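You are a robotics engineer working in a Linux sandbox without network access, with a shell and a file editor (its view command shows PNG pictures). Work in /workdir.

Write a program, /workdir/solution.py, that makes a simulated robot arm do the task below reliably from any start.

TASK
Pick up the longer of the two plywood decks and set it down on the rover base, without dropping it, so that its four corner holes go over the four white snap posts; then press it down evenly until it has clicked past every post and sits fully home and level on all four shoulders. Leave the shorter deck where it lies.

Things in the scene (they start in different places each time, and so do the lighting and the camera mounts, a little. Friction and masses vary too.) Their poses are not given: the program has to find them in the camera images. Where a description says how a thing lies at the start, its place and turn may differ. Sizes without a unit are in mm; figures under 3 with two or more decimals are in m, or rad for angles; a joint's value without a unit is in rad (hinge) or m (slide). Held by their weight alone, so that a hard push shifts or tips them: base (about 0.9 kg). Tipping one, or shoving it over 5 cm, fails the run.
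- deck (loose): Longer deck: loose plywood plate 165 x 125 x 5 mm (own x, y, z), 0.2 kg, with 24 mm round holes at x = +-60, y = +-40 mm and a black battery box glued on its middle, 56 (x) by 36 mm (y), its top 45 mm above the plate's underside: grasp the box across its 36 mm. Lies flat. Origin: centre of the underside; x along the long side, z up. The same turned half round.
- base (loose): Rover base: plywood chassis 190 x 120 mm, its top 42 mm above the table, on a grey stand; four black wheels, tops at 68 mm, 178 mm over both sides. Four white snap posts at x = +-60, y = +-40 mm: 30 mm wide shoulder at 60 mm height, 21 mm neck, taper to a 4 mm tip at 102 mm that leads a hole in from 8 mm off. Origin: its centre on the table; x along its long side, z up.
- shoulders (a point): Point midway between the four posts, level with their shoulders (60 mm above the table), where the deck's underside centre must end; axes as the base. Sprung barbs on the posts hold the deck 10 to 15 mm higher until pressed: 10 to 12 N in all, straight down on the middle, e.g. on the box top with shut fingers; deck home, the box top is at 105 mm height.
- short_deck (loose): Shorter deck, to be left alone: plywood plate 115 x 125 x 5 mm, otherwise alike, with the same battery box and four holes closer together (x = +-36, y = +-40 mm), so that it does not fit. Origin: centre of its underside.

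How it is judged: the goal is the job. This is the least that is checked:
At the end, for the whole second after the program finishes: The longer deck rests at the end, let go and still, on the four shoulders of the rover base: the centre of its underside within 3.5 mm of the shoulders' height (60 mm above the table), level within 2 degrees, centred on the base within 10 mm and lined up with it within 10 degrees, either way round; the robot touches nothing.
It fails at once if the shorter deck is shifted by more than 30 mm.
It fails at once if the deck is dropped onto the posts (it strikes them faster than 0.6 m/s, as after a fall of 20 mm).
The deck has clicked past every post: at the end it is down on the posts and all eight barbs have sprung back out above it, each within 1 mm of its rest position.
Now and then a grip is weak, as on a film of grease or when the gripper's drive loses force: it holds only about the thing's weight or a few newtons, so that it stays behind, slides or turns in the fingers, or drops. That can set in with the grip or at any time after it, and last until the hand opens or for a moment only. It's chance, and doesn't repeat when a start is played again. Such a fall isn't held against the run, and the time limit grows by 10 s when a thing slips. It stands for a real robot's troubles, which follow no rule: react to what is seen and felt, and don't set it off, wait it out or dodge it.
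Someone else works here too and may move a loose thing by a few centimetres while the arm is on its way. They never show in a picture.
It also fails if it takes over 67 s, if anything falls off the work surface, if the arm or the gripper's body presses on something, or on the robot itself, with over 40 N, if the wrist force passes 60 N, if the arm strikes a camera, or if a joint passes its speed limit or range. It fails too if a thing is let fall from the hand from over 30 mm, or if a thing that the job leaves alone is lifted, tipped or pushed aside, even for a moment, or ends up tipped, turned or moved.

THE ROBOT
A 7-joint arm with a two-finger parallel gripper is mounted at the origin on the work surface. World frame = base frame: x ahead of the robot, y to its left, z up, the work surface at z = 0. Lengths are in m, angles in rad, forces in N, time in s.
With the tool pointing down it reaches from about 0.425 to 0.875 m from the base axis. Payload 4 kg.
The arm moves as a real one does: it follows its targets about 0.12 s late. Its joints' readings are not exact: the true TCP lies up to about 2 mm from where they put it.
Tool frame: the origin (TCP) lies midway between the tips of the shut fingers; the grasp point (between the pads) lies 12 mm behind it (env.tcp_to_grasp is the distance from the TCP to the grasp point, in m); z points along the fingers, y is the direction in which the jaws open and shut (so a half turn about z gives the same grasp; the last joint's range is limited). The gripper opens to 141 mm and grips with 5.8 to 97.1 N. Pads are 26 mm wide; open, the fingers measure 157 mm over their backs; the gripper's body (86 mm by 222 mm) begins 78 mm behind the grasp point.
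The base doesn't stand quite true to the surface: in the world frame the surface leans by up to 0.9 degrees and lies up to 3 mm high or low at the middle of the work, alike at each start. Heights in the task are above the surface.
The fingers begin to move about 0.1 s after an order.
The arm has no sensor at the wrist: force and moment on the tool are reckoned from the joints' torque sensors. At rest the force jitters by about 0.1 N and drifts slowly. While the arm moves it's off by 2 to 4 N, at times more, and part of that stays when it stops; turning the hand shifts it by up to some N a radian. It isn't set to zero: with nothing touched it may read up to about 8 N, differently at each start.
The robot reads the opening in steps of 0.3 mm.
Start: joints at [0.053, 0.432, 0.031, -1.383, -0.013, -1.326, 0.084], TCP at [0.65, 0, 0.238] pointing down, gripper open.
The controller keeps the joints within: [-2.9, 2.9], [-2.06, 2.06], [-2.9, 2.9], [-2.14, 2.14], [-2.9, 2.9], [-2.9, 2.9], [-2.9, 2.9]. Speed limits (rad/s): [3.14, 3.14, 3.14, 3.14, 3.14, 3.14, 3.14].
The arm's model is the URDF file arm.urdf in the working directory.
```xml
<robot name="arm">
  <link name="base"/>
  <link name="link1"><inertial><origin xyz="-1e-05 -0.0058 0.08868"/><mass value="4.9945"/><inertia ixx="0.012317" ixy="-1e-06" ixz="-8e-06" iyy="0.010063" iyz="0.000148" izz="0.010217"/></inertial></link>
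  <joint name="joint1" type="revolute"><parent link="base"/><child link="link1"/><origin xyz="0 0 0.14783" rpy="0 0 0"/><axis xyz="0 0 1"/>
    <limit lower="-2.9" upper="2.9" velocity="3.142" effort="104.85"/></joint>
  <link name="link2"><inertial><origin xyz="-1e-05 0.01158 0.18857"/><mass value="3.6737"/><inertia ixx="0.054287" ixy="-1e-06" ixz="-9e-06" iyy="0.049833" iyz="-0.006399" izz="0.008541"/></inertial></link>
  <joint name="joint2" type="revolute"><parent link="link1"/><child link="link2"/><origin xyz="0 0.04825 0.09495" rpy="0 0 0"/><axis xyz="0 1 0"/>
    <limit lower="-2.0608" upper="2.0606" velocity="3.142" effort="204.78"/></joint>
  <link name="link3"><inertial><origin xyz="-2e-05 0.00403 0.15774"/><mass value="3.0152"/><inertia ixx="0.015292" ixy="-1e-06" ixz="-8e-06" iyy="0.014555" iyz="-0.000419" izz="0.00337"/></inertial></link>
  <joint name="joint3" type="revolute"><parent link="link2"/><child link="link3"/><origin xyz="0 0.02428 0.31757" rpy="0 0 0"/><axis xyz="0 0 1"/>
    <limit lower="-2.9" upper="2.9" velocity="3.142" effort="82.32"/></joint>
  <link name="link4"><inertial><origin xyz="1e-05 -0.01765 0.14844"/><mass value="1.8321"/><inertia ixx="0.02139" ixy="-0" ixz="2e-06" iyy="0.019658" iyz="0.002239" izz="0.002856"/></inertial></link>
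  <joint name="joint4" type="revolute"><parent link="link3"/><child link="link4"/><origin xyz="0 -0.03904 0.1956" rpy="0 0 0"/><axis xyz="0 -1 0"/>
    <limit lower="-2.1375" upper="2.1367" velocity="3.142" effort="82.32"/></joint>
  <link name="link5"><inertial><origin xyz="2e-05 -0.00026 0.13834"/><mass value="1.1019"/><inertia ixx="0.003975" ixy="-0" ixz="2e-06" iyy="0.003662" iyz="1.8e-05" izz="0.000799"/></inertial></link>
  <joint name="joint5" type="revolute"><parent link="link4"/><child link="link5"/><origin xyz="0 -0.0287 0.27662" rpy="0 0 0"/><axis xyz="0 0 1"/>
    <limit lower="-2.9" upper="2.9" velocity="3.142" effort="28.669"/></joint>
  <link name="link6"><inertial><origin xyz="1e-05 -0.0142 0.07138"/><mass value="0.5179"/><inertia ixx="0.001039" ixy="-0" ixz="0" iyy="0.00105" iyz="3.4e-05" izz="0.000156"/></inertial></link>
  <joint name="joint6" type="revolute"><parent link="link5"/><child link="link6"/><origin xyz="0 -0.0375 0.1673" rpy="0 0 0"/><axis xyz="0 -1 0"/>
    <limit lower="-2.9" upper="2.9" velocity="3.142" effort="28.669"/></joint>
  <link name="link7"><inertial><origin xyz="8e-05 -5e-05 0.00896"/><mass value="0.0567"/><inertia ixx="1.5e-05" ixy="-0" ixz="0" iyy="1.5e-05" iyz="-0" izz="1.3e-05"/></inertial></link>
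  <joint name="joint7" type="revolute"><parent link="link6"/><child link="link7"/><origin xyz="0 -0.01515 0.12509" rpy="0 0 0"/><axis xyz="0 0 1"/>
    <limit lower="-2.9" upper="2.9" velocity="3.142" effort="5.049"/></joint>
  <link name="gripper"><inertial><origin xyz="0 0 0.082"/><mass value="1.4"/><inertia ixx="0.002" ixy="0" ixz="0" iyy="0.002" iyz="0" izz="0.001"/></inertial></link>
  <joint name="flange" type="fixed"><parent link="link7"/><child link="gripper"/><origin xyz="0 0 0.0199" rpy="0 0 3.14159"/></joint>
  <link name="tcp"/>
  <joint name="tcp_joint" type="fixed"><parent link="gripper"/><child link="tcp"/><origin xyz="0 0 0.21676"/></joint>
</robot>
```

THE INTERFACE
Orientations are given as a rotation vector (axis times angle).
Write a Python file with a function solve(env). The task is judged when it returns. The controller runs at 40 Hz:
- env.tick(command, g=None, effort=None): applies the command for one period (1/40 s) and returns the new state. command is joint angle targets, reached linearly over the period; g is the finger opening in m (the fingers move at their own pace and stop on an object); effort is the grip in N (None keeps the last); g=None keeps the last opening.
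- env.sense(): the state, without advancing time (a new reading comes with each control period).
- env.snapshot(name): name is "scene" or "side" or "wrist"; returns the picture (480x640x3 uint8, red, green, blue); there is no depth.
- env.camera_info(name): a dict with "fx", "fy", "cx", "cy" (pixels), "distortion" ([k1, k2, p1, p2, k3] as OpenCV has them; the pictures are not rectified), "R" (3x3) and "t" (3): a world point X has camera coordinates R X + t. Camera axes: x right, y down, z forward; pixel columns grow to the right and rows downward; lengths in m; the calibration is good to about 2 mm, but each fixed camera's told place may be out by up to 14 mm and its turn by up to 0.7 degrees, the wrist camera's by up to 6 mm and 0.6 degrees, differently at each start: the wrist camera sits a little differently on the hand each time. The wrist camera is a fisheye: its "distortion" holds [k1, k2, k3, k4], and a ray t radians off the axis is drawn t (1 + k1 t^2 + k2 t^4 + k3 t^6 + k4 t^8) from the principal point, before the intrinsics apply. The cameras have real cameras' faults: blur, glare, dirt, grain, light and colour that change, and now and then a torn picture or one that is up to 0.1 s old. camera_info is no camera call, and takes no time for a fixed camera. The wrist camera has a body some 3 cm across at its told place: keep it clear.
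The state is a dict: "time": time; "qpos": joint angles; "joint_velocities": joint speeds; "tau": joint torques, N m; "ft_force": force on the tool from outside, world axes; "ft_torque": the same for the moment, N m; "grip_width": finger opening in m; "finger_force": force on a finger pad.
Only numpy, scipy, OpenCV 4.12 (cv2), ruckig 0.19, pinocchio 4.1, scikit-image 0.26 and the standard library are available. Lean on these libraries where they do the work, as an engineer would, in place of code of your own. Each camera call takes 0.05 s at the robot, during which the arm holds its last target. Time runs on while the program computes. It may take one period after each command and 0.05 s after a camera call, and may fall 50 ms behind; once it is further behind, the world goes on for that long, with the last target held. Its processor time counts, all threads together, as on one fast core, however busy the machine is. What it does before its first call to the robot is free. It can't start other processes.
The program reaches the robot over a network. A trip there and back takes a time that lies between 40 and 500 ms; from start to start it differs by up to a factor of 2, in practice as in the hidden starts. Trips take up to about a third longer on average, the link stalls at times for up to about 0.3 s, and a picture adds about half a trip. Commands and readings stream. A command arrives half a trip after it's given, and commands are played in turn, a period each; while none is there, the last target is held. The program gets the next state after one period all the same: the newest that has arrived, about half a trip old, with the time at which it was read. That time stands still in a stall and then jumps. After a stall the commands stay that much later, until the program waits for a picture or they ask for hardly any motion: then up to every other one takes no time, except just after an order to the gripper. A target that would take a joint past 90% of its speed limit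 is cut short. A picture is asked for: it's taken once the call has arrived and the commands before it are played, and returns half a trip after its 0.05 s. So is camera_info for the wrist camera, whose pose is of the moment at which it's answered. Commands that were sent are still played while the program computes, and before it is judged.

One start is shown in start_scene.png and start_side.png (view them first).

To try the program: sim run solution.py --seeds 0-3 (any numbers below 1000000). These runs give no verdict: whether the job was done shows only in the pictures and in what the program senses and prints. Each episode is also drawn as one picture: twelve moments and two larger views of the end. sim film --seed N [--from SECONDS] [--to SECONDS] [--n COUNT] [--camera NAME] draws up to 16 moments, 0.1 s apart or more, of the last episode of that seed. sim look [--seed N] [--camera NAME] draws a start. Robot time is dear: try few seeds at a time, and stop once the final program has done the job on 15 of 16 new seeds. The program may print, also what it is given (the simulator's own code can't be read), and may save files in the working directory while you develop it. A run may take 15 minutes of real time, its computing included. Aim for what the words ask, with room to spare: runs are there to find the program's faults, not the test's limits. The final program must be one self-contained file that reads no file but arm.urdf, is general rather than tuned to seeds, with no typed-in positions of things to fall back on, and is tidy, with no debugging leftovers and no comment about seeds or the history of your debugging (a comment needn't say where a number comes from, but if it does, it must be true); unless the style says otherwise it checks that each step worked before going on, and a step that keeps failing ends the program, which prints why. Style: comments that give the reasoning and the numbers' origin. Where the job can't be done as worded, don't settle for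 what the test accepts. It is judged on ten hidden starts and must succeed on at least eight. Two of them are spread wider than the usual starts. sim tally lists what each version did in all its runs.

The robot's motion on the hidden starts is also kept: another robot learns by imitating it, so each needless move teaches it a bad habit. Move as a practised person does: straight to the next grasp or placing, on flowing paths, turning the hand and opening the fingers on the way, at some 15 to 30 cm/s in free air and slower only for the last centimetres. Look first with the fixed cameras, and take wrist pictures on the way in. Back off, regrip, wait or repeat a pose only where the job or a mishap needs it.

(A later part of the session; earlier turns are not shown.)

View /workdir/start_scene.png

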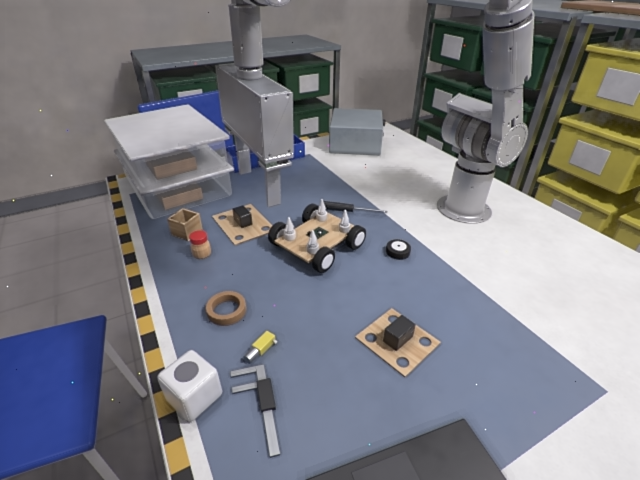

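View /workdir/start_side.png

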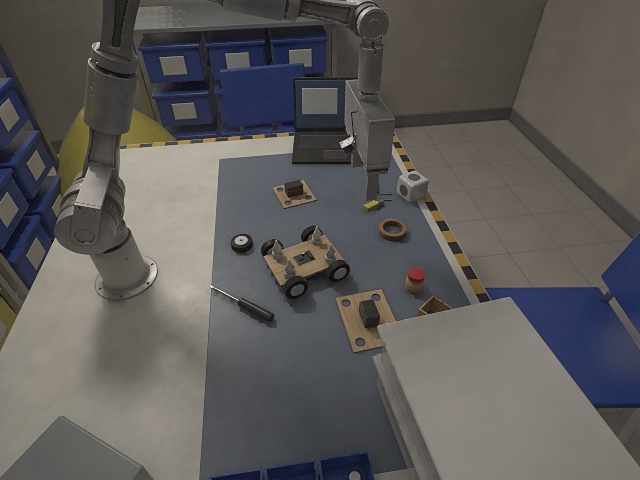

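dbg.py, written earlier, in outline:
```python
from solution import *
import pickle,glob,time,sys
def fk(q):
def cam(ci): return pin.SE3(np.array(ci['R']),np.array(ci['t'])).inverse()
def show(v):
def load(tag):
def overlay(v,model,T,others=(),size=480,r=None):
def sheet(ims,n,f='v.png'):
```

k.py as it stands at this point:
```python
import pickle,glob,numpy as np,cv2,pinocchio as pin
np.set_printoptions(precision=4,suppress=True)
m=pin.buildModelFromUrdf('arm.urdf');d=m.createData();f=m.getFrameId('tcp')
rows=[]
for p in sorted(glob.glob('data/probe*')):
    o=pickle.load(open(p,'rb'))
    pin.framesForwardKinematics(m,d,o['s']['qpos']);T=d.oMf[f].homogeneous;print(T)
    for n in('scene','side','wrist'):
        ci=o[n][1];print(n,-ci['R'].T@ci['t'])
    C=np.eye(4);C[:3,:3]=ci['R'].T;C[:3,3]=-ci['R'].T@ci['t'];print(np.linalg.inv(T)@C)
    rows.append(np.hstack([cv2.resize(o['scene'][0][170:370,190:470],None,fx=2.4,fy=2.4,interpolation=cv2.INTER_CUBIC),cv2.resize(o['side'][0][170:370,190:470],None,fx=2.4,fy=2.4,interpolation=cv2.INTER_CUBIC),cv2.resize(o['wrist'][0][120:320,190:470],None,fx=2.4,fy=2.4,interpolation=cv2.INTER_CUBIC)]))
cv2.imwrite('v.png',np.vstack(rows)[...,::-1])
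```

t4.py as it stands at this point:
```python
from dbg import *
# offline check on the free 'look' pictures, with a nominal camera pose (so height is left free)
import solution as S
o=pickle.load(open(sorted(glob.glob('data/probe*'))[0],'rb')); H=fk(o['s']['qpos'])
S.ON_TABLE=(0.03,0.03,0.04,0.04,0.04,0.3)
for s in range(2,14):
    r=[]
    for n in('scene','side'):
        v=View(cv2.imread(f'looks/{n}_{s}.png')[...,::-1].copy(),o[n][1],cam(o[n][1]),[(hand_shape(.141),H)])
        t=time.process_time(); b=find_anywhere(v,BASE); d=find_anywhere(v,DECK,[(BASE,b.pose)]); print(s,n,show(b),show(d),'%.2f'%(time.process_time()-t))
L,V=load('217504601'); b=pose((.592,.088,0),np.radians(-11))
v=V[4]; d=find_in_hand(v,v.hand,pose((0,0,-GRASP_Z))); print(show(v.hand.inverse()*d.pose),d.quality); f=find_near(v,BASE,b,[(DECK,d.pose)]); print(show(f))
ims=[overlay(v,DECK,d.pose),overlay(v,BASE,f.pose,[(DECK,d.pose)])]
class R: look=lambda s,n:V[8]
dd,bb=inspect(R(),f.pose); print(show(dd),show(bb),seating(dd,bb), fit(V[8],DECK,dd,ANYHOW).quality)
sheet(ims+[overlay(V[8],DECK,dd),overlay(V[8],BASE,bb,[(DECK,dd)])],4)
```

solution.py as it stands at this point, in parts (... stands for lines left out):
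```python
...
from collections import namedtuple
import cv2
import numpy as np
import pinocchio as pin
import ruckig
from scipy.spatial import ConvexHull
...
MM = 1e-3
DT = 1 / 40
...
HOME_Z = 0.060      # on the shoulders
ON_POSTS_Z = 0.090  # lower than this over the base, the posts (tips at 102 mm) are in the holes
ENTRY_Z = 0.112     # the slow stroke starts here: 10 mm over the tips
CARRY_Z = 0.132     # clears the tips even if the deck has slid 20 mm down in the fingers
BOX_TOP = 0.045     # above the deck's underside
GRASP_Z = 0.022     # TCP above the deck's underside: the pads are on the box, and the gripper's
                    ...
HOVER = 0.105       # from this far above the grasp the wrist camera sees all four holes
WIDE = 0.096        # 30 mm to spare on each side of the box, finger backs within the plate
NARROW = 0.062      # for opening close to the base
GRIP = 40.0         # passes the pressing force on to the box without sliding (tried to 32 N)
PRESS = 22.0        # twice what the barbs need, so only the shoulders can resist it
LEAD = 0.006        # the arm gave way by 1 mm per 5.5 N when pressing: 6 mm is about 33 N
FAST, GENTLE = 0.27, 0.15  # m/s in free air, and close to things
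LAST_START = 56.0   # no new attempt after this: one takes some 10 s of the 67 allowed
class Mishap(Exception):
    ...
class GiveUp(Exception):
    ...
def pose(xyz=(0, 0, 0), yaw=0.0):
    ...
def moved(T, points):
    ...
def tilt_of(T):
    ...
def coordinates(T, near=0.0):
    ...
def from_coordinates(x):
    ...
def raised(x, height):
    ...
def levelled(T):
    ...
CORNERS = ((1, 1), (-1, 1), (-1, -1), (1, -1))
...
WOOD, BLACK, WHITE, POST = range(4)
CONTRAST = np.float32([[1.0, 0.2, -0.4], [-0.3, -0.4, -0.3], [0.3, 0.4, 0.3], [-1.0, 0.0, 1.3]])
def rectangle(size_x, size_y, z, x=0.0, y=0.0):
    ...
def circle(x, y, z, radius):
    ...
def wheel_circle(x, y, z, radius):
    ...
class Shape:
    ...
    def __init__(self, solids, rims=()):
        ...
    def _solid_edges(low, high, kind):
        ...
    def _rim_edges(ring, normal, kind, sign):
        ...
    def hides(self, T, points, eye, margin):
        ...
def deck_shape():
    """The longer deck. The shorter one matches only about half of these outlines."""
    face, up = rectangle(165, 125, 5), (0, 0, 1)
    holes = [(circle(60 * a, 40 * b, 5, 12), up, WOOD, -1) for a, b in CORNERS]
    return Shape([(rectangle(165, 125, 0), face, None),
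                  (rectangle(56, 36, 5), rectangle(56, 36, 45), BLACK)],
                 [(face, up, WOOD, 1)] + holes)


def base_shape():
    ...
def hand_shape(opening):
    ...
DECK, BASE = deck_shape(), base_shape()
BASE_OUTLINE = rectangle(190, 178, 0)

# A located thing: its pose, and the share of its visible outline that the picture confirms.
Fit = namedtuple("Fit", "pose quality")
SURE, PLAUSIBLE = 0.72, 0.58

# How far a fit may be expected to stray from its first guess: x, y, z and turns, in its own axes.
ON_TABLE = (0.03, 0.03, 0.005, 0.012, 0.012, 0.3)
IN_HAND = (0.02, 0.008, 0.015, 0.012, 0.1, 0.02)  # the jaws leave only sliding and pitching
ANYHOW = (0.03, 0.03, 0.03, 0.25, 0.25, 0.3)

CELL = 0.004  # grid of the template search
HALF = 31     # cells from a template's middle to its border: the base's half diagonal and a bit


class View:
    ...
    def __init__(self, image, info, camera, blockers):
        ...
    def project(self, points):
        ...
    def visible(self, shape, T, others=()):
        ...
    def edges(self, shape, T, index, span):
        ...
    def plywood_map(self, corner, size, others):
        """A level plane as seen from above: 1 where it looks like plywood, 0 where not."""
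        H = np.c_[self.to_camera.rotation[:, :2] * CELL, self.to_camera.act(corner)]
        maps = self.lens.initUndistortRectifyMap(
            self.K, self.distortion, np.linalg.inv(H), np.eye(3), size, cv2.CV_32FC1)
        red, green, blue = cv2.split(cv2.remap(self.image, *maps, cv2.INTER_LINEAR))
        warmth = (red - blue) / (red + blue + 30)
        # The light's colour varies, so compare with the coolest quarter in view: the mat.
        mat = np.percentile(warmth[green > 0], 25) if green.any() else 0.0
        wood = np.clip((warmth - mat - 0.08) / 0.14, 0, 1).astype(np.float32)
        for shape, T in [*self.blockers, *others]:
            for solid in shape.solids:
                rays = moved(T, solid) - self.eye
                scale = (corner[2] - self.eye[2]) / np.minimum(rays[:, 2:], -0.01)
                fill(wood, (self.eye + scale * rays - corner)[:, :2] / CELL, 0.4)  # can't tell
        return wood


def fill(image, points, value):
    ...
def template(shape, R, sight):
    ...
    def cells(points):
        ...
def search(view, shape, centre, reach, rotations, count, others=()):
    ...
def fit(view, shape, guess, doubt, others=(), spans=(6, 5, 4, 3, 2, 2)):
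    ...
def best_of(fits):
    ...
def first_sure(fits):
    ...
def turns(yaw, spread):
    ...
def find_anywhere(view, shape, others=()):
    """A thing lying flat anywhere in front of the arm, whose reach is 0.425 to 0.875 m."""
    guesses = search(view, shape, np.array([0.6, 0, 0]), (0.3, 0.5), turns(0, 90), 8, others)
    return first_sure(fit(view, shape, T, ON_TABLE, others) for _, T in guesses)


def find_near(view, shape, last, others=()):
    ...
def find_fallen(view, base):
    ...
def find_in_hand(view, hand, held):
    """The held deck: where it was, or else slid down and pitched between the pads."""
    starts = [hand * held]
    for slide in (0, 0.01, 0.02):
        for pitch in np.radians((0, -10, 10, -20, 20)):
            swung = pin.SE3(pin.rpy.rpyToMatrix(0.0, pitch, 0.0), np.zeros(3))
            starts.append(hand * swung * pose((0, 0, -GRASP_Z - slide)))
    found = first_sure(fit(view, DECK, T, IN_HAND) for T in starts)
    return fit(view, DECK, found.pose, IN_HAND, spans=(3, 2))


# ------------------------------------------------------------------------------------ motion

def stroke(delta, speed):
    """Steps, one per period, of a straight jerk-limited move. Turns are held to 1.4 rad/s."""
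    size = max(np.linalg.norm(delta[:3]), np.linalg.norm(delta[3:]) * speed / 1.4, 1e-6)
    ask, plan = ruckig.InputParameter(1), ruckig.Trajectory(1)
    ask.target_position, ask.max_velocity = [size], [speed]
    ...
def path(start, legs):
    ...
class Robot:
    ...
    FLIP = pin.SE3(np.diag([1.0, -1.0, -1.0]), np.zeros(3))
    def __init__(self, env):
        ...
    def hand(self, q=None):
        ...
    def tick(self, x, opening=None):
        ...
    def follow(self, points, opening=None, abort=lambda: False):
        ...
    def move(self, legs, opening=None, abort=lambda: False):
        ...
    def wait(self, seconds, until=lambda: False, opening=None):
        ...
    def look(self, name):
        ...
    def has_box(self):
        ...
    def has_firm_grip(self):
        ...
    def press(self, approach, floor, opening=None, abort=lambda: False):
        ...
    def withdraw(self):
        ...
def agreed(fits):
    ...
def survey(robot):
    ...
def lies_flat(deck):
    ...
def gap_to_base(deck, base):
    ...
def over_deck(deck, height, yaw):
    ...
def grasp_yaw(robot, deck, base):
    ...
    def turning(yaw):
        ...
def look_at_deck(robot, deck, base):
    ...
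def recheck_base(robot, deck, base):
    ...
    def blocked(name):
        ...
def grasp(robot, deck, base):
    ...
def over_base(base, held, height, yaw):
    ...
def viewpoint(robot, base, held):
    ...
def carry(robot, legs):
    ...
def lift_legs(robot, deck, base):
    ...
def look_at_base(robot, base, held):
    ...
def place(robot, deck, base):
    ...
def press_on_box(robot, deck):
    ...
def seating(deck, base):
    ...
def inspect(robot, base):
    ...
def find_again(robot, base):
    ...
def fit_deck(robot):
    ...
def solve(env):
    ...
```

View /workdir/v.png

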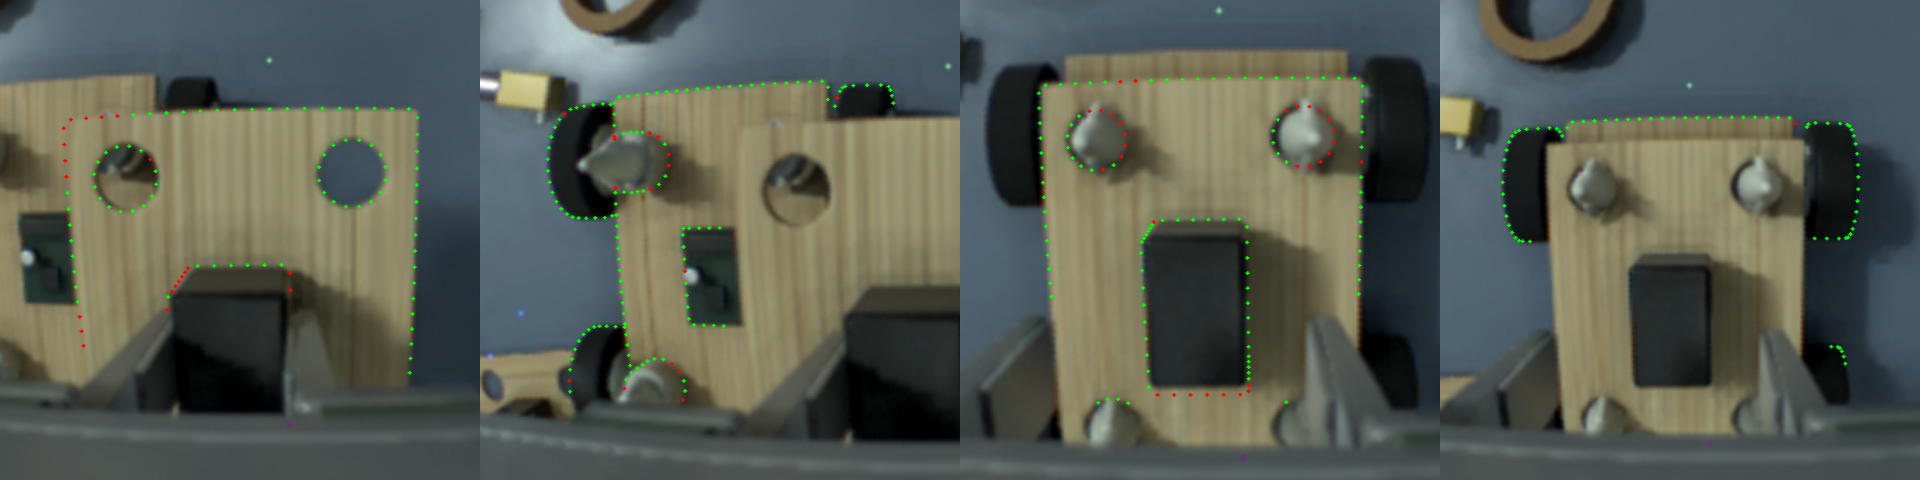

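```bash
cd /workdir; cat > t5.py <<'E'
from dbg import *
import solution as S
o=pickle.load(open(sorted(glob.glob('data/probe*'))[0],'rb')); H=fk(o['s']['qpos'])
ims=[]
for n,s in (('side',5),('side',4),('side',10),('scene',9)):
    v=View(cv2.imread(f'looks/{n}_{s}.png')[...,::-1].copy(),o[n][1],cam(o[n][1]),[(hand_shape(.141),H)])
    w=v.plywood_map(np.array([.15,-.64,0.02]),(240,320),[]); ims.append(cv2.resize(np.uint8(w*255),(480,480))[...,None].repeat(3,2))
L,V=load('217504601'); L2,V2=load('217504602')
for v,T in((V[2],pose((.487,-.248,0),.03)),(V[3],pose((.487,-.248,0),.03)),(V2[2],pose((.488,.218,0),-1.48)),(V2[3],pose((.488,.218,0),-1.48))):
    f=fit(v,DECK,T,ON_TABLE); print(show(f),show(fit(v,DECK,f.pose,ANYHOW))); ims.append(overlay(v,DECK,f.pose))
sheet(ims,4)
E
export OMP_NUM_THREADS=1; python t5.py
```

View /workdir/v.png

```text
[487.1 -248.0 -3.5 | 0.3 0.1 1.6] q=0.82 [487.0 -247.9 -4.5 | 2.2 0.7 1.5] q=0.87
[485.1 -246.7 -0.4 | 0.1 0.1 1.8] q=0.83 [485.1 -247.4 -1.0 | 3.5 0.4 1.9] q=0.82
[488.6 218.7 -4.7 | 0.1 0.0 -84.9] q=0.84 [488.7 218.7 -5.0 | 1.1 0.1 -84.9] q=0.85
[489.2 217.2 -4.9 | 0.1 -0.2 -84.4] q=0.87 [489.1 217.2 -4.9 | 0.5 -0.8 -84.4] q=0.87
```

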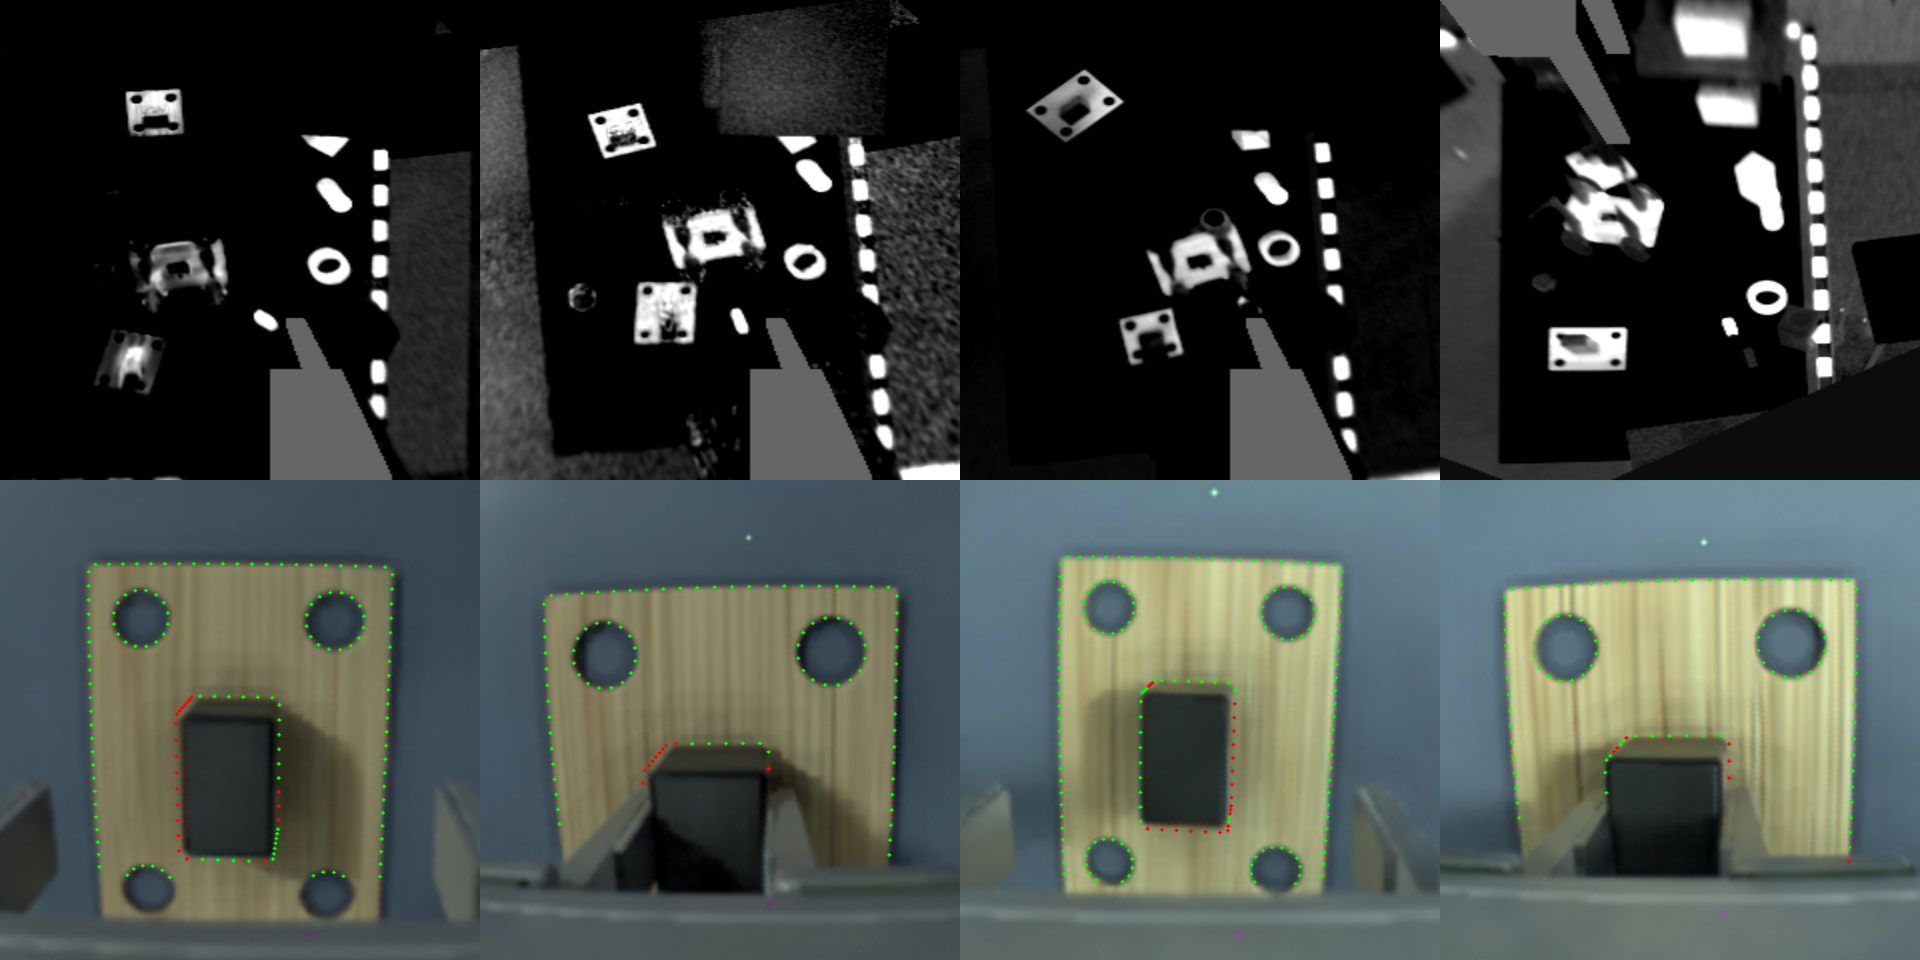

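```bash
cd /workdir; cat > t6.py <<'E'
from dbg import *
L,V=load('217504601'); L2,V2=load('217504602')
S=[(V[2],pose((.487,-.248,0),.03)),(V[3],pose((.487,-.248,0),.03)),(V2[2],pose((.488,.218,0),-1.48)),(V2[3],pose((.488,.218,0),-1.48)),(V[8],pose((.592,.09,.06),-.22)),(V[7],pose((.592,.09,.06),-.22)),(V[4],V[4].hand*pose((0,0,-.02)))]
def mk(a,b):
    face, up = rectangle(165, 125, 5), (0, 0, 1)
    holes = [(circle(60 * i, 40 * j, 5, 12), up, WOOD, -1) for i, j in CORNERS]
    return Shape([(rectangle(165, 125, 0), face, None),(rectangle(56-a, 36-a, 5), rectangle(56-b, 36-b, 45), BLACK)],[(face, up, WOOD, 1)] + holes)
for a in (0,1,2):
  for b in (0,1,2,3,4):
    m=mk(a,b); fs=[fit(v,m,fit(v,m,T,ON_TABLE).pose,ANYHOW,spans=(3,2,2)) for v,T in S]
    print(a,b,np.mean([f.quality for f in fs]).round(3),np.degrees([coordinates(v.hand.inverse()*f.pose)[3:5] for f,(v,_) in zip(fs,S)]).round(1).ravel())
E
export OMP_NUM_THREADS=1; python t6.py
```

```text
0 0 0.774 [ 2.2  0.6  1.8  0.  -0.2  0.9  0.8  0.5  1.2 -2.   1.2 -2.3  1.9 -1.7]
0 1 0.802 [ 1.7  0.5  2.3  0.3 -0.7  0.9  0.2  0.7  1.4 -1.5  1.6 -1.3  1.6 -0.9]
0 2 0.821 [ 1.3  0.2  1.6  0.5 -1.2  0.7 -0.4  1.   0.9 -1.2  1.  -1.   1.1 -0.5]
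0 3 0.831 [ 0.7 -0.   0.6  0.6 -1.6  0.5 -0.9  1.2  0.4 -1.1  0.4 -1.   0.6 -0.1]
0 4 0.825 [ 0.2 -0.4  0.1  0.8 -2.3  0.3 -1.5  1.5 -0.3 -1.4  0.  -0.9  0.   0.3]
1 0 0.805 [ 2.2  0.6  2.  -0.4 -0.2  1.   0.  -0.   1.3 -1.9  1.1 -2.4  1.6 -1.8]
1 1 0.824 [ 1.7  0.5  1.4 -0.2 -0.8  0.9  0.2  0.7  1.3 -1.3  1.  -1.6  1.5 -0.8]
1 2 0.843 [ 1.2  0.2  1.6  0.5 -1.2  0.7 -0.4  0.9  0.8 -0.9  1.  -0.8  1.1 -0.4]
1 3 0.843 [ 0.8 -0.   0.8  0.7 -1.7  0.6 -1.   1.3  0.2 -0.8  0.5 -0.6  0.6  0. ]
1 4 0.841 [ 0.2 -0.4  0.2  0.9 -2.3  0.4 -1.5  1.6 -0.2 -0.2  0.1 -0.6  0.1  0.5]
2 0 0.823 [ 2.1  0.6  2.1 -0.5 -0.2  1.1  0.1  0.1  1.3 -1.7  0.4 -3.4  1.5 -2.1]
2 1 0.847 [ 1.7  0.4  1.5 -0.4 -0.7  1.   0.1  0.5  1.3 -0.8  1.  -1.6  1.  -1.5]
2 2 0.856 [ 1.2  0.2  1.7  0.5 -1.2  0.7 -0.4  0.9  0.6 -0.4  1.  -0.5  1.  -0.4]
2 3 0.86 [ 0.8 -0.1  1.1  0.7 -1.6  0.6 -1.   1.4  0.1 -0.5  0.6 -0.2  0.5  0. ]
2 4 0.851 [ 0.2 -0.2  0.3  0.9 -2.3  0.4 -1.5  1.8 -0.4  0.1  0.1 -0.   0.1  0.7]
```

```bash
cd /workdir; python - <<'E'
s=open('solution.py').read()
s=s.replace('''    """The longer deck. The shorter one matches only about half of these outlines."""''','''    """The longer deck; the shorter one matches only about half of these outlines. The box's
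    rounded edges mirror the wood, so it is drawn 2 to 3 mm small, as it looks in pictures."""''')
s=s.replace("(rectangle(56, 36, 5), rectangle(56, 36, 45), BLACK)","(rectangle(54, 34, 5), rectangle(53, 33, 45), BLACK)")
a=s.index("        # The light's colour varies"); b=s.index("        for shape, T in [*self.blockers, *others]:\n            for solid")
s=s[:a]+'''        wood = np.zeros_like(warmth)
        if green.any():
            # The light varies, so compare with the coolest quarter of what is in view: the mat.
            # Plywood is both warmer and brighter; the black box may mirror its warmth.
            mat = np.percentile(warmth[green > 0], 25)
            mat_red = np.median(red[(green > 0) & (warmth <= mat)]) + 1
            wood[:] = (np.clip((warmth - mat - 0.05) / 0.1, 0, 1)
                       * np.clip((red / mat_red - 0.7) / 0.5, 0, 1))
'''+s[b:]
s=s.replace('''np.array([0.6, 0, 0]), (0.3, 0.5), turns(0, 90), 8''','''np.array([0.55, 0, 0]), (0.33, 0.54), turns(0, 90), 8''')
s=s.replace('''IN_HAND = (0.02, 0.008, 0.015, 0.012, 0.1, 0.02)  # the jaws leave only sliding and pitching
''','''IN_HAND = (0.02, 0.008, 0.015, 0.005, 0.005, 0.02)
SLIPPED = (0.02, 0.008, 0.015, 0.005, 0.2, 0.02)  # the jaws leave only sliding and pitching
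''')
a=s.index('''    starts = [hand * held]'''); b=s.index("# ------------------------------------------------------------------------------------ motion")
s=s[:a]+'''    firm = fit(view, DECK, hand * held, IN_HAND)
    starts = [firm.pose]
    if firm.quality < SURE:
        starts += [hand * pin.exp6(np.r_[0, 0, 0, 0, np.radians(pitch), 0]) * pose((0, 0, -depth))
                   for pitch in (0, -10, 10, -20, 20) for depth in GRASP_Z + np.array([0, 0.013])]
    slipped = best_of(fit(view, DECK, T, SLIPPED) for T in starts)
    # Only half the deck is in view, so believe in a slip only if that fits clearly better.
    return slipped if slipped.quality > firm.quality + 0.08 else firm


'''+s[b:]
open('solution.py','w').write(s)
E
export OMP_NUM_THREADS=1; python t4.py | cut -c1-130; cat solution.py wrap.py > dev.py; sim run dev.py --seeds 2,5,7,10
```

```text
2 scene [519.9 -0.2 -44.5 | 1.8 1.8 -6.0] q=0.80 [583.6 174.1 -39.1 | 1.8 1.8 -67.9] q=0.95 0.09
2 side [544.9 29.0 -11.0 | 2.1 1.9 -5.8] q=0.85 [607.4 201.1 -3.6 | 1.6 2.1 -68.1] q=0.94 0.08
3 scene [563.5 80.7 -33.3 | 0.7 1.2 -12.2] q=0.88 [476.3 -264.5 -26.6 | 0.9 0.6 2.4] q=0.92 0.08
3 side [597.0 74.1 -4.2 | 0.3 2.2 -12.6] q=0.89 [500.6 -284.9 -0.8 | 0.3 2.2 1.2] q=0.96 0.08
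4 scene [595.2 -48.2 -45.7 | 1.4 1.0 -8.4] q=0.84 [481.3 187.0 -36.6 | 1.6 1.1 -82.3] q=0.96 0.08
4 side [616.7 -7.2 -26.0 | 0.6 1.8 -13.3] q=0.90 [523.0 232.3 -15.0 | 0.7 2.0 -87.4] q=0.94 0.08
5 scene [480.3 86.8 -34.7 | 0.1 -0.0 -11.4] q=0.81 [402.1 399.9 -31.1 | 0.4 -0.0 -78.5] q=0.96 0.09
5 side [504.4 69.7 -20.2 | -0.0 0.7 -8.1] q=0.84 [408.3 370.2 -13.6 | -0.3 0.7 -75.1] q=0.94 0.10
6 scene [536.2 -150.2 -31.0 | -0.0 1.2 -5.8] q=0.82 [448.8 250.3 -27.8 | 0.1 1.2 -88.3] q=0.96 0.09
6 side [545.0 -135.1 -19.2 | 0.2 2.9 -8.5] q=0.93 [477.6 265.9 -13.4 | -0.2 3.0 88.7] q=0.96 0.09
7 scene [558.4 142.0 -16.2 | 2.0 1.8 -12.3] q=0.86 [437.2 -346.6 -26.0 | 1.8 2.0 -40.4] q=0.88 0.09
7 side [589.3 137.0 -14.5 | 0.1 0.9 -11.2] q=0.88 [471.7 -363.1 -13.3 | 0.1 0.5 -39.4] q=0.96 0.09
8 scene [598.1 10.6 -50.8 | 3.4 0.2 12.8] q=0.82 [443.1 285.2 -35.3 | 3.2 -0.0 -1.1] q=0.84 0.08
8 side [596.3 1.1 -32.4 | 0.3 1.6 9.1] q=0.88 [461.4 287.2 -26.1 | 0.7 1.3 -4.9] q=0.96 0.08
9 scene [476.9 -82.5 -42.2 | 2.0 0.2 9.1] q=0.80 [409.7 261.4 -27.6 | 1.6 -0.2 -0.4] q=0.94 0.08
9 side [483.8 -83.2 -16.1 | 1.1 2.8 8.7] q=0.85 [418.1 261.9 -4.5 | 1.1 2.8 -1.2] q=0.96 0.09
10 scene [601.3 35.4 -24.4 | 0.1 1.1 -16.6] q=0.84 [361.6 -347.6 -14.2 | 0.1 0.6 -41.0] q=0.81 0.08
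10 side [624.8 52.1 -21.8 | 1.4 2.8 -17.1] q=0.85 [376.4 -339.6 -17.9 | 1.1 2.9 -41.9] q=0.94 0.08
11 scene [609.9 -96.3 -44.0 | 1.0 0.5 -20.2] q=0.86 [375.5 365.4 -31.1 | 1.1 0.4 65.5] q=0.89 0.08
11 side [639.5 -64.3 -33.4 | 0.7 1.6 -22.0] q=0.89 [420.1 393.8 -13.3 | 0.4 1.6 63.7] q=0.92 0.08
12 scene [464.2 -32.7 -57.2 | 0.9 -0.0 -15.8] q=0.79 [430.6 -256.1 -51.1 | 1.9 -0.1 -50.0] q=0.74 0.08
12 side [487.4 -34.4 -24.1 | 0.7 1.1 -12.0] q=0.90 [460.9 -278.2 -21.2 | 0.2 0.9 -46.1] q=0.96 0.09
13 scene [600.3 -55.1 -51.6 | 1.6 1.0 -4.9] q=0.83 [536.4 -283.0 -46.6 | 1.9 0.1 9.8] q=0.85 0.08
13 side [602.9 -41.0 -34.5 | 0.3 2.3 -7.1] q=0.85 [522.0 -284.7 -31.1 | 0.3 2.4 6.3] q=0.96 0.09
[-2.6 1.8 -20.6 | 0.0 -0.0 0.4] 0.8249869
[591.9 88.3 1.1 | 0.0 0.8 -13.0] q=0.83
[592.3 89.7 62.6 | 0.5 0.8 -12.3] [591.1 89.0 -0.2 | 0.3 0.9 -12.6] home 0.76550514
seed 2: ran (12.71 s, 0.23 s of it while the program computed)
  peaks (forces smoothed over 0.04 s; joint_speed as a share of its limit): {'wrist_N': 36.51, 'joint_speed': 0.53}; upsets: ['deck was moved 19 mm at 1.5 s']
  printed:
      0.4 find_anywhere [550.1 19.6 -11.9 | 0.6 0.3 -5.4] q=0.80 
      0.4 find_anywhere [565.4 17.5 -1.5 | 0.5 0.1 -5.3] q=0.85 
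      0.4 find_anywhere [611.5 193.6 -8.7 | 0.7 0.4 -67.3] q=0.93 
      0.4 find_anywhere [627.0 194.6 0.7 | 0.2 0.1 -67.4] q=0.92 
      0.4 seating off [45.1 180.4 2.7 | 0.0 0.0 -62.0]
      2.2 find_near [629.1 175.1 -4.3 | 0.1 0.6 -69.4] q=0.96 
      2.2 look_at_deck [629.1 175.1 -4.3 | 0.0 0.0 -69.4] 
      gap -28
      3.5 find_near [565.3 16.3 -0.5 | 0.7 -0.0 -5.3] q=0.85 
      3.5 find_near [643.7 184.9 0.9 | 0.2 0.2 -67.7] q=0.91 
      gap -15
      6.5 find_in_hand [511.6 73.3 125.0 | -0.1 0.2 -4.9] q=0.84 
      6.5 find_near [546.5 10.2 -4.6 | 0.2 0.3 -0.1] q=0.86 
      6.5 look_at_base [546.5 10.2 -4.6 | 0.2 0.3 -0.1] [0.6 -0.2 -23.7 | 0.0 0.0 -0.0] 
      10.0 press True [544.4 9.0 79.1 | -0.0 0.2 0.0] F=[-5.8 -2.3 23.6]
      11.4 inspect [545.6 9.3 60.4 | -0.2 1.7 0.7] [545.3 8.8 -3.2 | 0.2 0.3 -0.0] 
      11.4 seating home [-0.0 0.7 63.6 | -0.4 1.5 0.7]
    the deck is home on all four shoulders
    log 2a731c3e
seed 5: ran (44.95 s, 4.17 s of it while the program computed)
  peaks (forces smoothed over 0.04 s; joint_speed as a share of its limit): {'wrist_N': 44.23, 'joint_speed': 0.58}
  printed:
      0.5 find_anywhere [504.3 73.2 3.8 | -0.1 0.8 -8.2] q=0.81 
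      0.5 find_anywhere [493.3 80.9 4.6 | 0.6 0.1 -8.4] q=0.84 
      0.5 find_anywhere [408.1 381.3 6.6 | -0.1 0.8 -75.2] q=0.96 
      0.5 find_anywhere [398.1 399.7 4.1 | 0.7 0.1 -75.4] q=0.94 
      0.5 seating off [-140.4 296.2 1.2 | 0.0 0.0 -66.8]
      3.3 find_near [404.8 383.5 -0.8 | 0.2 0.4 -77.7] q=0.89 
      3.3 look_at_deck [404.8 383.5 -0.8 | 0.0 0.0 -77.7] 
      gap 120
      4.8 find_near [504.5 73.5 4.2 | -0.1 0.8 -8.2] q=0.81 
      4.8 find_near [408.1 381.2 6.1 | -0.1 0.4 -75.0] q=0.91 
      gap 122
      7.4 find_in_hand [466.4 142.5 129.1 | -0.0 0.1 -7.8] q=0.65 
      7.4 find_near [502.4 80.3 -5.6 | 0.5 0.3 -9.6] q=0.86 
      7.7 find_in_hand [466.6 141.8 129.1 | -0.0 0.1 -7.8] q=0.66 
      7.7 find_near [502.7 78.6 -5.4 | 0.4 0.3 -9.9] q=0.85 
      8.1 find_in_hand [466.7 141.2 129.1 | -0.0 0.1 -8.0] q=0.66 
      8.1 find_near [502.7 78.0 -5.4 | 0.4 0.4 -10.0] q=0.86 
      8.1 look_at_base [502.7 78.0 -5.4 | 0.4 0.4 -10.0] [1.7 -0.7 -22.2 | 0.0 0.0 0.2] 
      12.1 press True [499.3 78.5 77.9 | -0.0 0.3 -10.1] F=[-5.6 -5.5 27.6]
      13.4 inspect [500.2 77.7 63.1 | 0.6 2.0 -9.3] [500.7 78.6 -1.9 | 0.4 0.3 -10.2] 
      13.4 seating on posts [-0.7 -0.5 65.0 | -0.2 1.8 0.9]
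    the deck is not home yet
      13.4 seating on posts [-0.7 -0.5 65.0 | -0.2 1.8 0.9]
      16.2 press True [501.9 77.2 104.7 | -0.0 0.0 -9.1] F=[-7.7 -2.9 30.6]
      17.9 inspect None 
    the deck is not seen on the posts; looking again
      18.8 find_near [504.7 85.8 4.4 | 0.3 0.6 -8.1] q=0.53 
      18.8 find_near [492.5 91.8 4.4 | 0.4 0.3 -8.3] q=0.58 
      18.8 find_anywhere [450.3 -348.7 -5.7 | 0.0 -0.5 87.6] q=0.60 
      18.8 find_anywhere [422.1 -308.3 1.8 | 0.5 0.1 -3.9] q=0.48 
      18.8 find_anywhere [423.3 -301.9 -4.1 | 0.2 0.2 -5.0] q=0.44 
      20.2 find_fallen [501.6 90.9 60.6 | 0.6 1.5 -9.8] q=0.71 
      20.2 find_anywhere [419.5 -302.7 -2.8 | 0.1 0.3 -5.1] q=0.46 
      20.2 find_near [500.8 89.8 -4.5 | 0.1 0.3 -9.9] q=0.93 
      20.2 seating on posts [0.3 1.3 65.1 | 0.3 1.3 0.1]
      23.9 press True [502.8 89.9 104.8 | -0.0 0.0 -9.7] F=[-7.  -4.3 29.8]
      25.5 inspect None 
    the deck is not seen on the posts; looking again
      26.5 find_near [508.5 97.3 3.7 | 0.4 0.5 -8.5] q=0.54 
      26.5 find_near [496.4 103.2 5.1 | 0.4 0.3 -8.8] q=0.57 
      26.5 find_anywhere [450.1 -348.4 -5.5 | 0.0 -0.5 87.7] q=0.58 
      26.5 find_anywhere [422.1 -308.3 1.8 | 0.5 0.1 -3.8] q=0.48 
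      26.5 find_anywhere [423.4 -302.5 -4.7 | 0.2 0.1 -5.0] q=0.44 
      27.9 find_fallen [507.6 102.0 58.7 | 0.1 0.8 -10.5] q=0.74 
      27.9 find_anywhere [470.7 -307.7 -4.0 | 0.3 -0.1 -5.0] q=0.42 
      27.9 find_near [506.2 100.7 -4.4 | 0.2 0.3 -10.4] q=0.93 
      27.9 seating home [0.7 1.7 63.0 | -0.2 0.5 -0.1]
      31.3 press True [508.4 102.0 104.8 | -0.0 0.0 -10.4] F=[-7.2 -2.4 29.7]
      33.0 inspect None 
    the deck is not seen on the posts; looking again
      33.9 find_near [513.1 108.2 4.1 | 0.5 0.5 -9.0] q=0.54 
      33.9 find_near [501.0 113.9 5.0 | 0.3 0.3 -9.2] q=0.53 
      33.9 find_anywhere [450.4 -349.1 -5.8 | -0.0 -0.5 87.5] q=0.57 
      33.9 find_anywhere [422.1 -308.3 1.8 | 0.5 0.1 -3.8] q=0.48 
      33.9 find_anywhere [423.1 -301.6 -4.3 | 0.1 0.2 -4.9] q=0.44 
      35.3 find_fallen [510.0 112.0 59.8 | 0.7 1.1 -10.9] q=0.73 
      35.3 find_anywhere [467.9 -308.2 -3.4 | 0.2 -0.1 -5.0] q=0.41 
      35.3 find_near [509.0 110.6 -3.7 | 0.1 0.3 -10.8] q=0.92 
      35.3 seating home [0.4 1.7 63.5 | 0.4 1.0 -0.1]
      38.9 press True [510.9 111.5 104.8 | -0.0 0.0 -10.8] F=[-7.8 -3.2 32.4]
      40.5 inspect None 
    the deck is not seen on the posts; looking again
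      41.5 find_near [517.7 118.7 4.2 | 0.5 0.6 -9.7] q=0.52 
      41.5 find_near [505.6 124.3 5.1 | 0.4 0.3 -9.9] q=0.57 
      41.5 find_anywhere [450.9 -348.7 -5.5 | -0.0 -0.5 87.9] q=0.56 
      41.5 find_anywhere [422.1 -308.3 1.9 | 0.5 0.1 -3.9] q=0.48 
      41.5 find_anywhere [422.6 -301.3 -4.4 | 0.2 0.2 -5.3] q=0.44 
      42.9 find_fallen [514.5 122.3 58.8 | 0.5 1.3 -11.7] q=0.76 
      42.9 find_anywhere [467.9 -306.6 -2.5 | 0.1 -0.1 -4.8] q=0.42 
      42.9 find_near [513.4 120.9 -3.3 | 0.1 0.3 -11.6] q=0.93 
    giving up: out of attempts or time
    log efb049d2
seed 7: ran (13.94 s, 0.33 s of it while the program computed)
  peaks (forces smoothed over 0.04 s; joint_speed as a share of its limit): {'wrist_N': 35.21, 'joint_speed': 0.15}
  printed:
      0.4 find_anywhere [558.4 129.4 -1.7 | 0.4 0.9 -11.4] q=0.86 
      0.4 find_anywhere [560.1 130.1 0.7 | 0.3 0.5 -10.7] q=0.87 
      0.4 find_anywhere [442.1 -366.2 -2.5 | 0.1 0.6 -38.7] q=0.92 
      0.4 find_anywhere [448.0 -372.0 0.1 | 0.2 0.2 -38.8] q=0.96 
      0.4 seating off [-20.0 -511.4 -0.7 | 0.0 0.0 -28.2]
      2.9 find_near [456.7 -376.7 -2.7 | 0.1 0.3 -40.0] q=0.94 
      2.9 look_at_deck [456.7 -376.7 -2.7 | 0.0 0.0 -40.0] 
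      gap 333
      4.2 find_near [558.4 129.5 -1.7 | 0.4 0.9 -11.4] q=0.85 
      4.2 find_near [442.6 -365.5 -2.5 | 0.2 0.8 -39.1] q=0.93 
      gap 325
      7.6 find_in_hand [516.6 70.8 129.9 | -0.0 0.0 -11.1] q=0.79 
      7.6 find_near [569.7 126.2 0.1 | -0.1 0.5 -12.0] q=0.86 
      7.6 look_at_base [569.7 126.2 0.1 | -0.1 0.5 -12.0] [-0.6 2.8 -22.2 | 0.0 0.0 0.3] 
      11.1 press True [568.9 122.5 82.0 | -0.1 0.1 -12.3] F=[-5.2 -4.2 29.2]
      12.6 inspect [567.9 125.8 64.9 | 0.5 2.2 -11.5] [568.3 126.5 -0.2 | -0.1 0.7 -11.5] 
      12.6 seating home [-1.1 -1.1 65.0 | 0.3 1.6 0.0]
    the deck is home on all four shoulders
    log e88166e5
seed 10: ran (40.78 s, 4.08 s of it while the program computed)
  peaks (forces smoothed over 0.04 s; joint_speed as a share of its limit): {'wrist_N': 32.54, 'joint_speed': 0.16}
  printed:
      0.4 find_anywhere [631.4 60.5 -3.8 | 0.3 0.2 -14.3] q=0.85 
      0.4 find_anywhere [628.0 69.0 4.0 | 0.6 0.4 -14.0] q=0.85 
      0.4 find_anywhere [405.4 -334.8 -1.5 | 0.1 -0.1 -38.6] q=0.94 
      0.4 find_anywhere [400.3 -337.0 3.4 | 0.4 0.4 -38.9] q=0.94 
      0.4 seating off [-123.0 -443.7 0.8 | 0.0 0.0 -24.8]
      3.0 find_near [405.4 -349.2 -7.0 | 0.3 -0.1 -40.1] q=0.88 
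      3.0 look_at_deck [405.4 -349.2 -7.0 | 0.0 0.0 -40.1] 
      gap 277
      4.3 find_near [631.4 60.5 -3.8 | 0.3 0.2 -14.3] q=0.83 
      4.3 find_near [404.8 -335.2 -2.5 | 0.4 0.3 -38.7] q=0.90 
      gap 265
      7.4 find_in_hand [574.9 3.9 120.8 | -0.0 0.0 -14.3] q=0.68 
      7.4 find_near [632.7 58.1 -4.9 | 0.2 0.2 -15.2] q=0.87 
      7.6 find_in_hand [574.3 4.1 120.8 | -0.0 0.1 -14.2] q=0.67 
      7.6 find_near [632.4 58.1 -4.9 | 0.2 0.3 -15.2] q=0.87 
      7.9 find_in_hand [574.1 4.4 120.8 | -0.0 0.2 -14.2] q=0.70 
      7.9 find_near [632.7 58.2 -4.9 | 0.1 0.2 -15.3] q=0.89 
      7.9 look_at_base [632.7 58.2 -4.9 | 0.1 0.2 -15.3] [0.0 5.5 -24.9 | 0.0 0.0 0.1] 
      11.3 press True [632.2 52.7 79.6 | 0.0 -0.1 -15.3] F=[-6.1  5.9 29.5]
      12.7 inspect [633.2 58.9 58.3 | 1.4 2.2 -14.9] [631.8 58.8 -7.3 | 0.2 0.2 -15.0] 
      12.7 seating on posts [1.0 0.6 65.6 | 0.6 2.3 0.1]
    the deck is not home yet
      12.7 seating on posts [1.0 0.6 65.6 | 0.6 2.3 0.1]
      14.8 press True [635.0 57.8 103.0 | -0.0 -0.0 -14.8] F=[-7.3  8.3 30.7]
      16.3 inspect None 
    the deck is not seen on the posts; looking again
      17.0 find_near [636.8 71.5 -3.1 | 0.5 0.3 -15.7] q=0.57 
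      17.0 find_near [632.9 78.3 4.0 | 0.4 0.5 -15.2] q=0.53 
      17.0 find_anywhere [504.1 298.0 -0.1 | 0.0 0.1 -8.1] q=0.49 
      17.0 find_anywhere [547.5 311.6 0.1 | 0.4 0.1 -9.1] q=0.54 
      17.0 find_anywhere [728.0 -450.3 0.0 | -0.1 0.1 29.1] q=0.16 
      18.3 find_fallen [639.6 67.9 59.8 | -0.1 -1.6 -16.7] q=0.70 
      18.3 find_anywhere [523.2 276.6 -0.0 | 0.0 -0.0 80.9] q=0.69 
      18.3 find_near [635.8 68.4 -5.9 | 0.1 0.3 -16.2] q=0.92 
      18.3 seating on posts [3.4 0.7 65.8 | 0.3 -1.9 -0.4]
      21.6 press True [638.4 68.0 103.0 | -0.0 -0.0 -16.5] F=[-6.4  6.8 30.1]
      23.1 inspect None 
    the deck is not seen on the posts; looking again
      23.8 find_near [642.6 81.1 -3.1 | 0.5 0.3 -16.9] q=0.57 
      23.8 find_near [638.5 87.8 4.2 | 0.3 0.5 -16.5] q=0.52 
      23.8 find_anywhere [504.1 298.0 -0.1 | 0.0 0.1 -8.1] q=0.49 
      23.8 find_anywhere [547.5 314.4 -1.0 | 0.3 -0.1 -8.3] q=0.61 
      23.8 find_anywhere [714.6 -262.7 -0.6 | -0.0 0.0 -1.3] q=0.15 
      25.1 find_fallen [645.7 77.7 60.1 | -0.1 -2.0 -17.7] q=0.65 
      25.1 find_anywhere [718.6 -262.1 0.2 | 0.0 -0.0 -2.2] q=0.16 
      25.1 find_near [641.8 78.3 -6.4 | 0.2 0.3 -17.5] q=0.92 
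      25.1 seating on posts [3.5 0.7 66.5 | 0.4 -2.3 -0.3]
      28.5 press True [644.2 77.8 103.0 | -0.0 -0.0 -17.7] F=[-4.8  7.5 29.6]
      30.0 inspect None 
    the deck is not seen on the posts; looking again
      30.6 find_near [648.4 90.8 -2.8 | 0.5 0.3 -18.4] q=0.55 
      30.6 find_near [644.0 97.1 4.6 | 0.3 0.5 -17.9] q=0.53 
      30.6 find_anywhere [504.1 298.0 -0.1 | 0.0 0.1 -8.1] q=0.49 
      30.6 find_anywhere [547.7 312.9 0.0 | 0.3 0.0 -8.2] q=0.59 
      30.6 find_anywhere [737.2 -455.4 1.5 | -0.0 0.1 48.7] q=0.17 
      32.0 find_fallen [650.4 87.5 58.5 | 0.3 -0.2 -19.1] q=0.62 
      32.0 find_anywhere [741.2 -457.5 -0.4 | 0.1 -0.0 49.3] q=0.16 
      32.0 find_near [647.4 87.6 -6.2 | 0.1 0.3 -19.0] q=0.92 
      32.0 seating home [2.6 0.9 64.7 | 0.4 -0.4 -0.1]
      35.3 press True [650.3 87.3 103.0 | 0.0 -0.0 -19.0] F=[-5.9  6.9 28.9]
      36.8 inspect None 
    the deck is not seen on the posts; looking again
      37.5 find_near [655.0 98.8 -2.2 | 0.5 0.2 -19.6] q=0.56 
      37.5 find_near [650.4 105.2 4.5 | 0.4 0.4 -19.2] q=0.54 
      37.5 find_anywhere [504.1 298.0 -0.1 | 0.0 0.1 -8.1] q=0.49 
      37.5 find_anywhere [547.9 310.2 1.6 | 0.3 0.1 -8.4] q=0.53 
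      37.5 find_anywhere [735.6 -360.7 -0.0 | -0.3 0.1 -86.4] q=0.20 
      38.8 find_fallen [657.2 94.5 58.6 | -0.6 -1.9 -20.4] q=0.70 
      38.8 find_anywhere [747.6 -451.6 -0.4 | 0.0 0.0 -26.4] q=0.14 
      38.8 find_near [653.2 95.4 -6.1 | 0.2 0.2 -20.3] q=0.92 
    giving up: out of attempts or time
    log d8505ade
seed 2 drawn, picture: /workdir/pics/film_9_2.png
seed 5 drawn, picture: /workdir/pics/film_9_5.png
seed 7 drawn, picture: /workdir/pics/film_9_7.png
seed 10 drawn, picture: /workdir/pics/film_9_10.png
4 run
```

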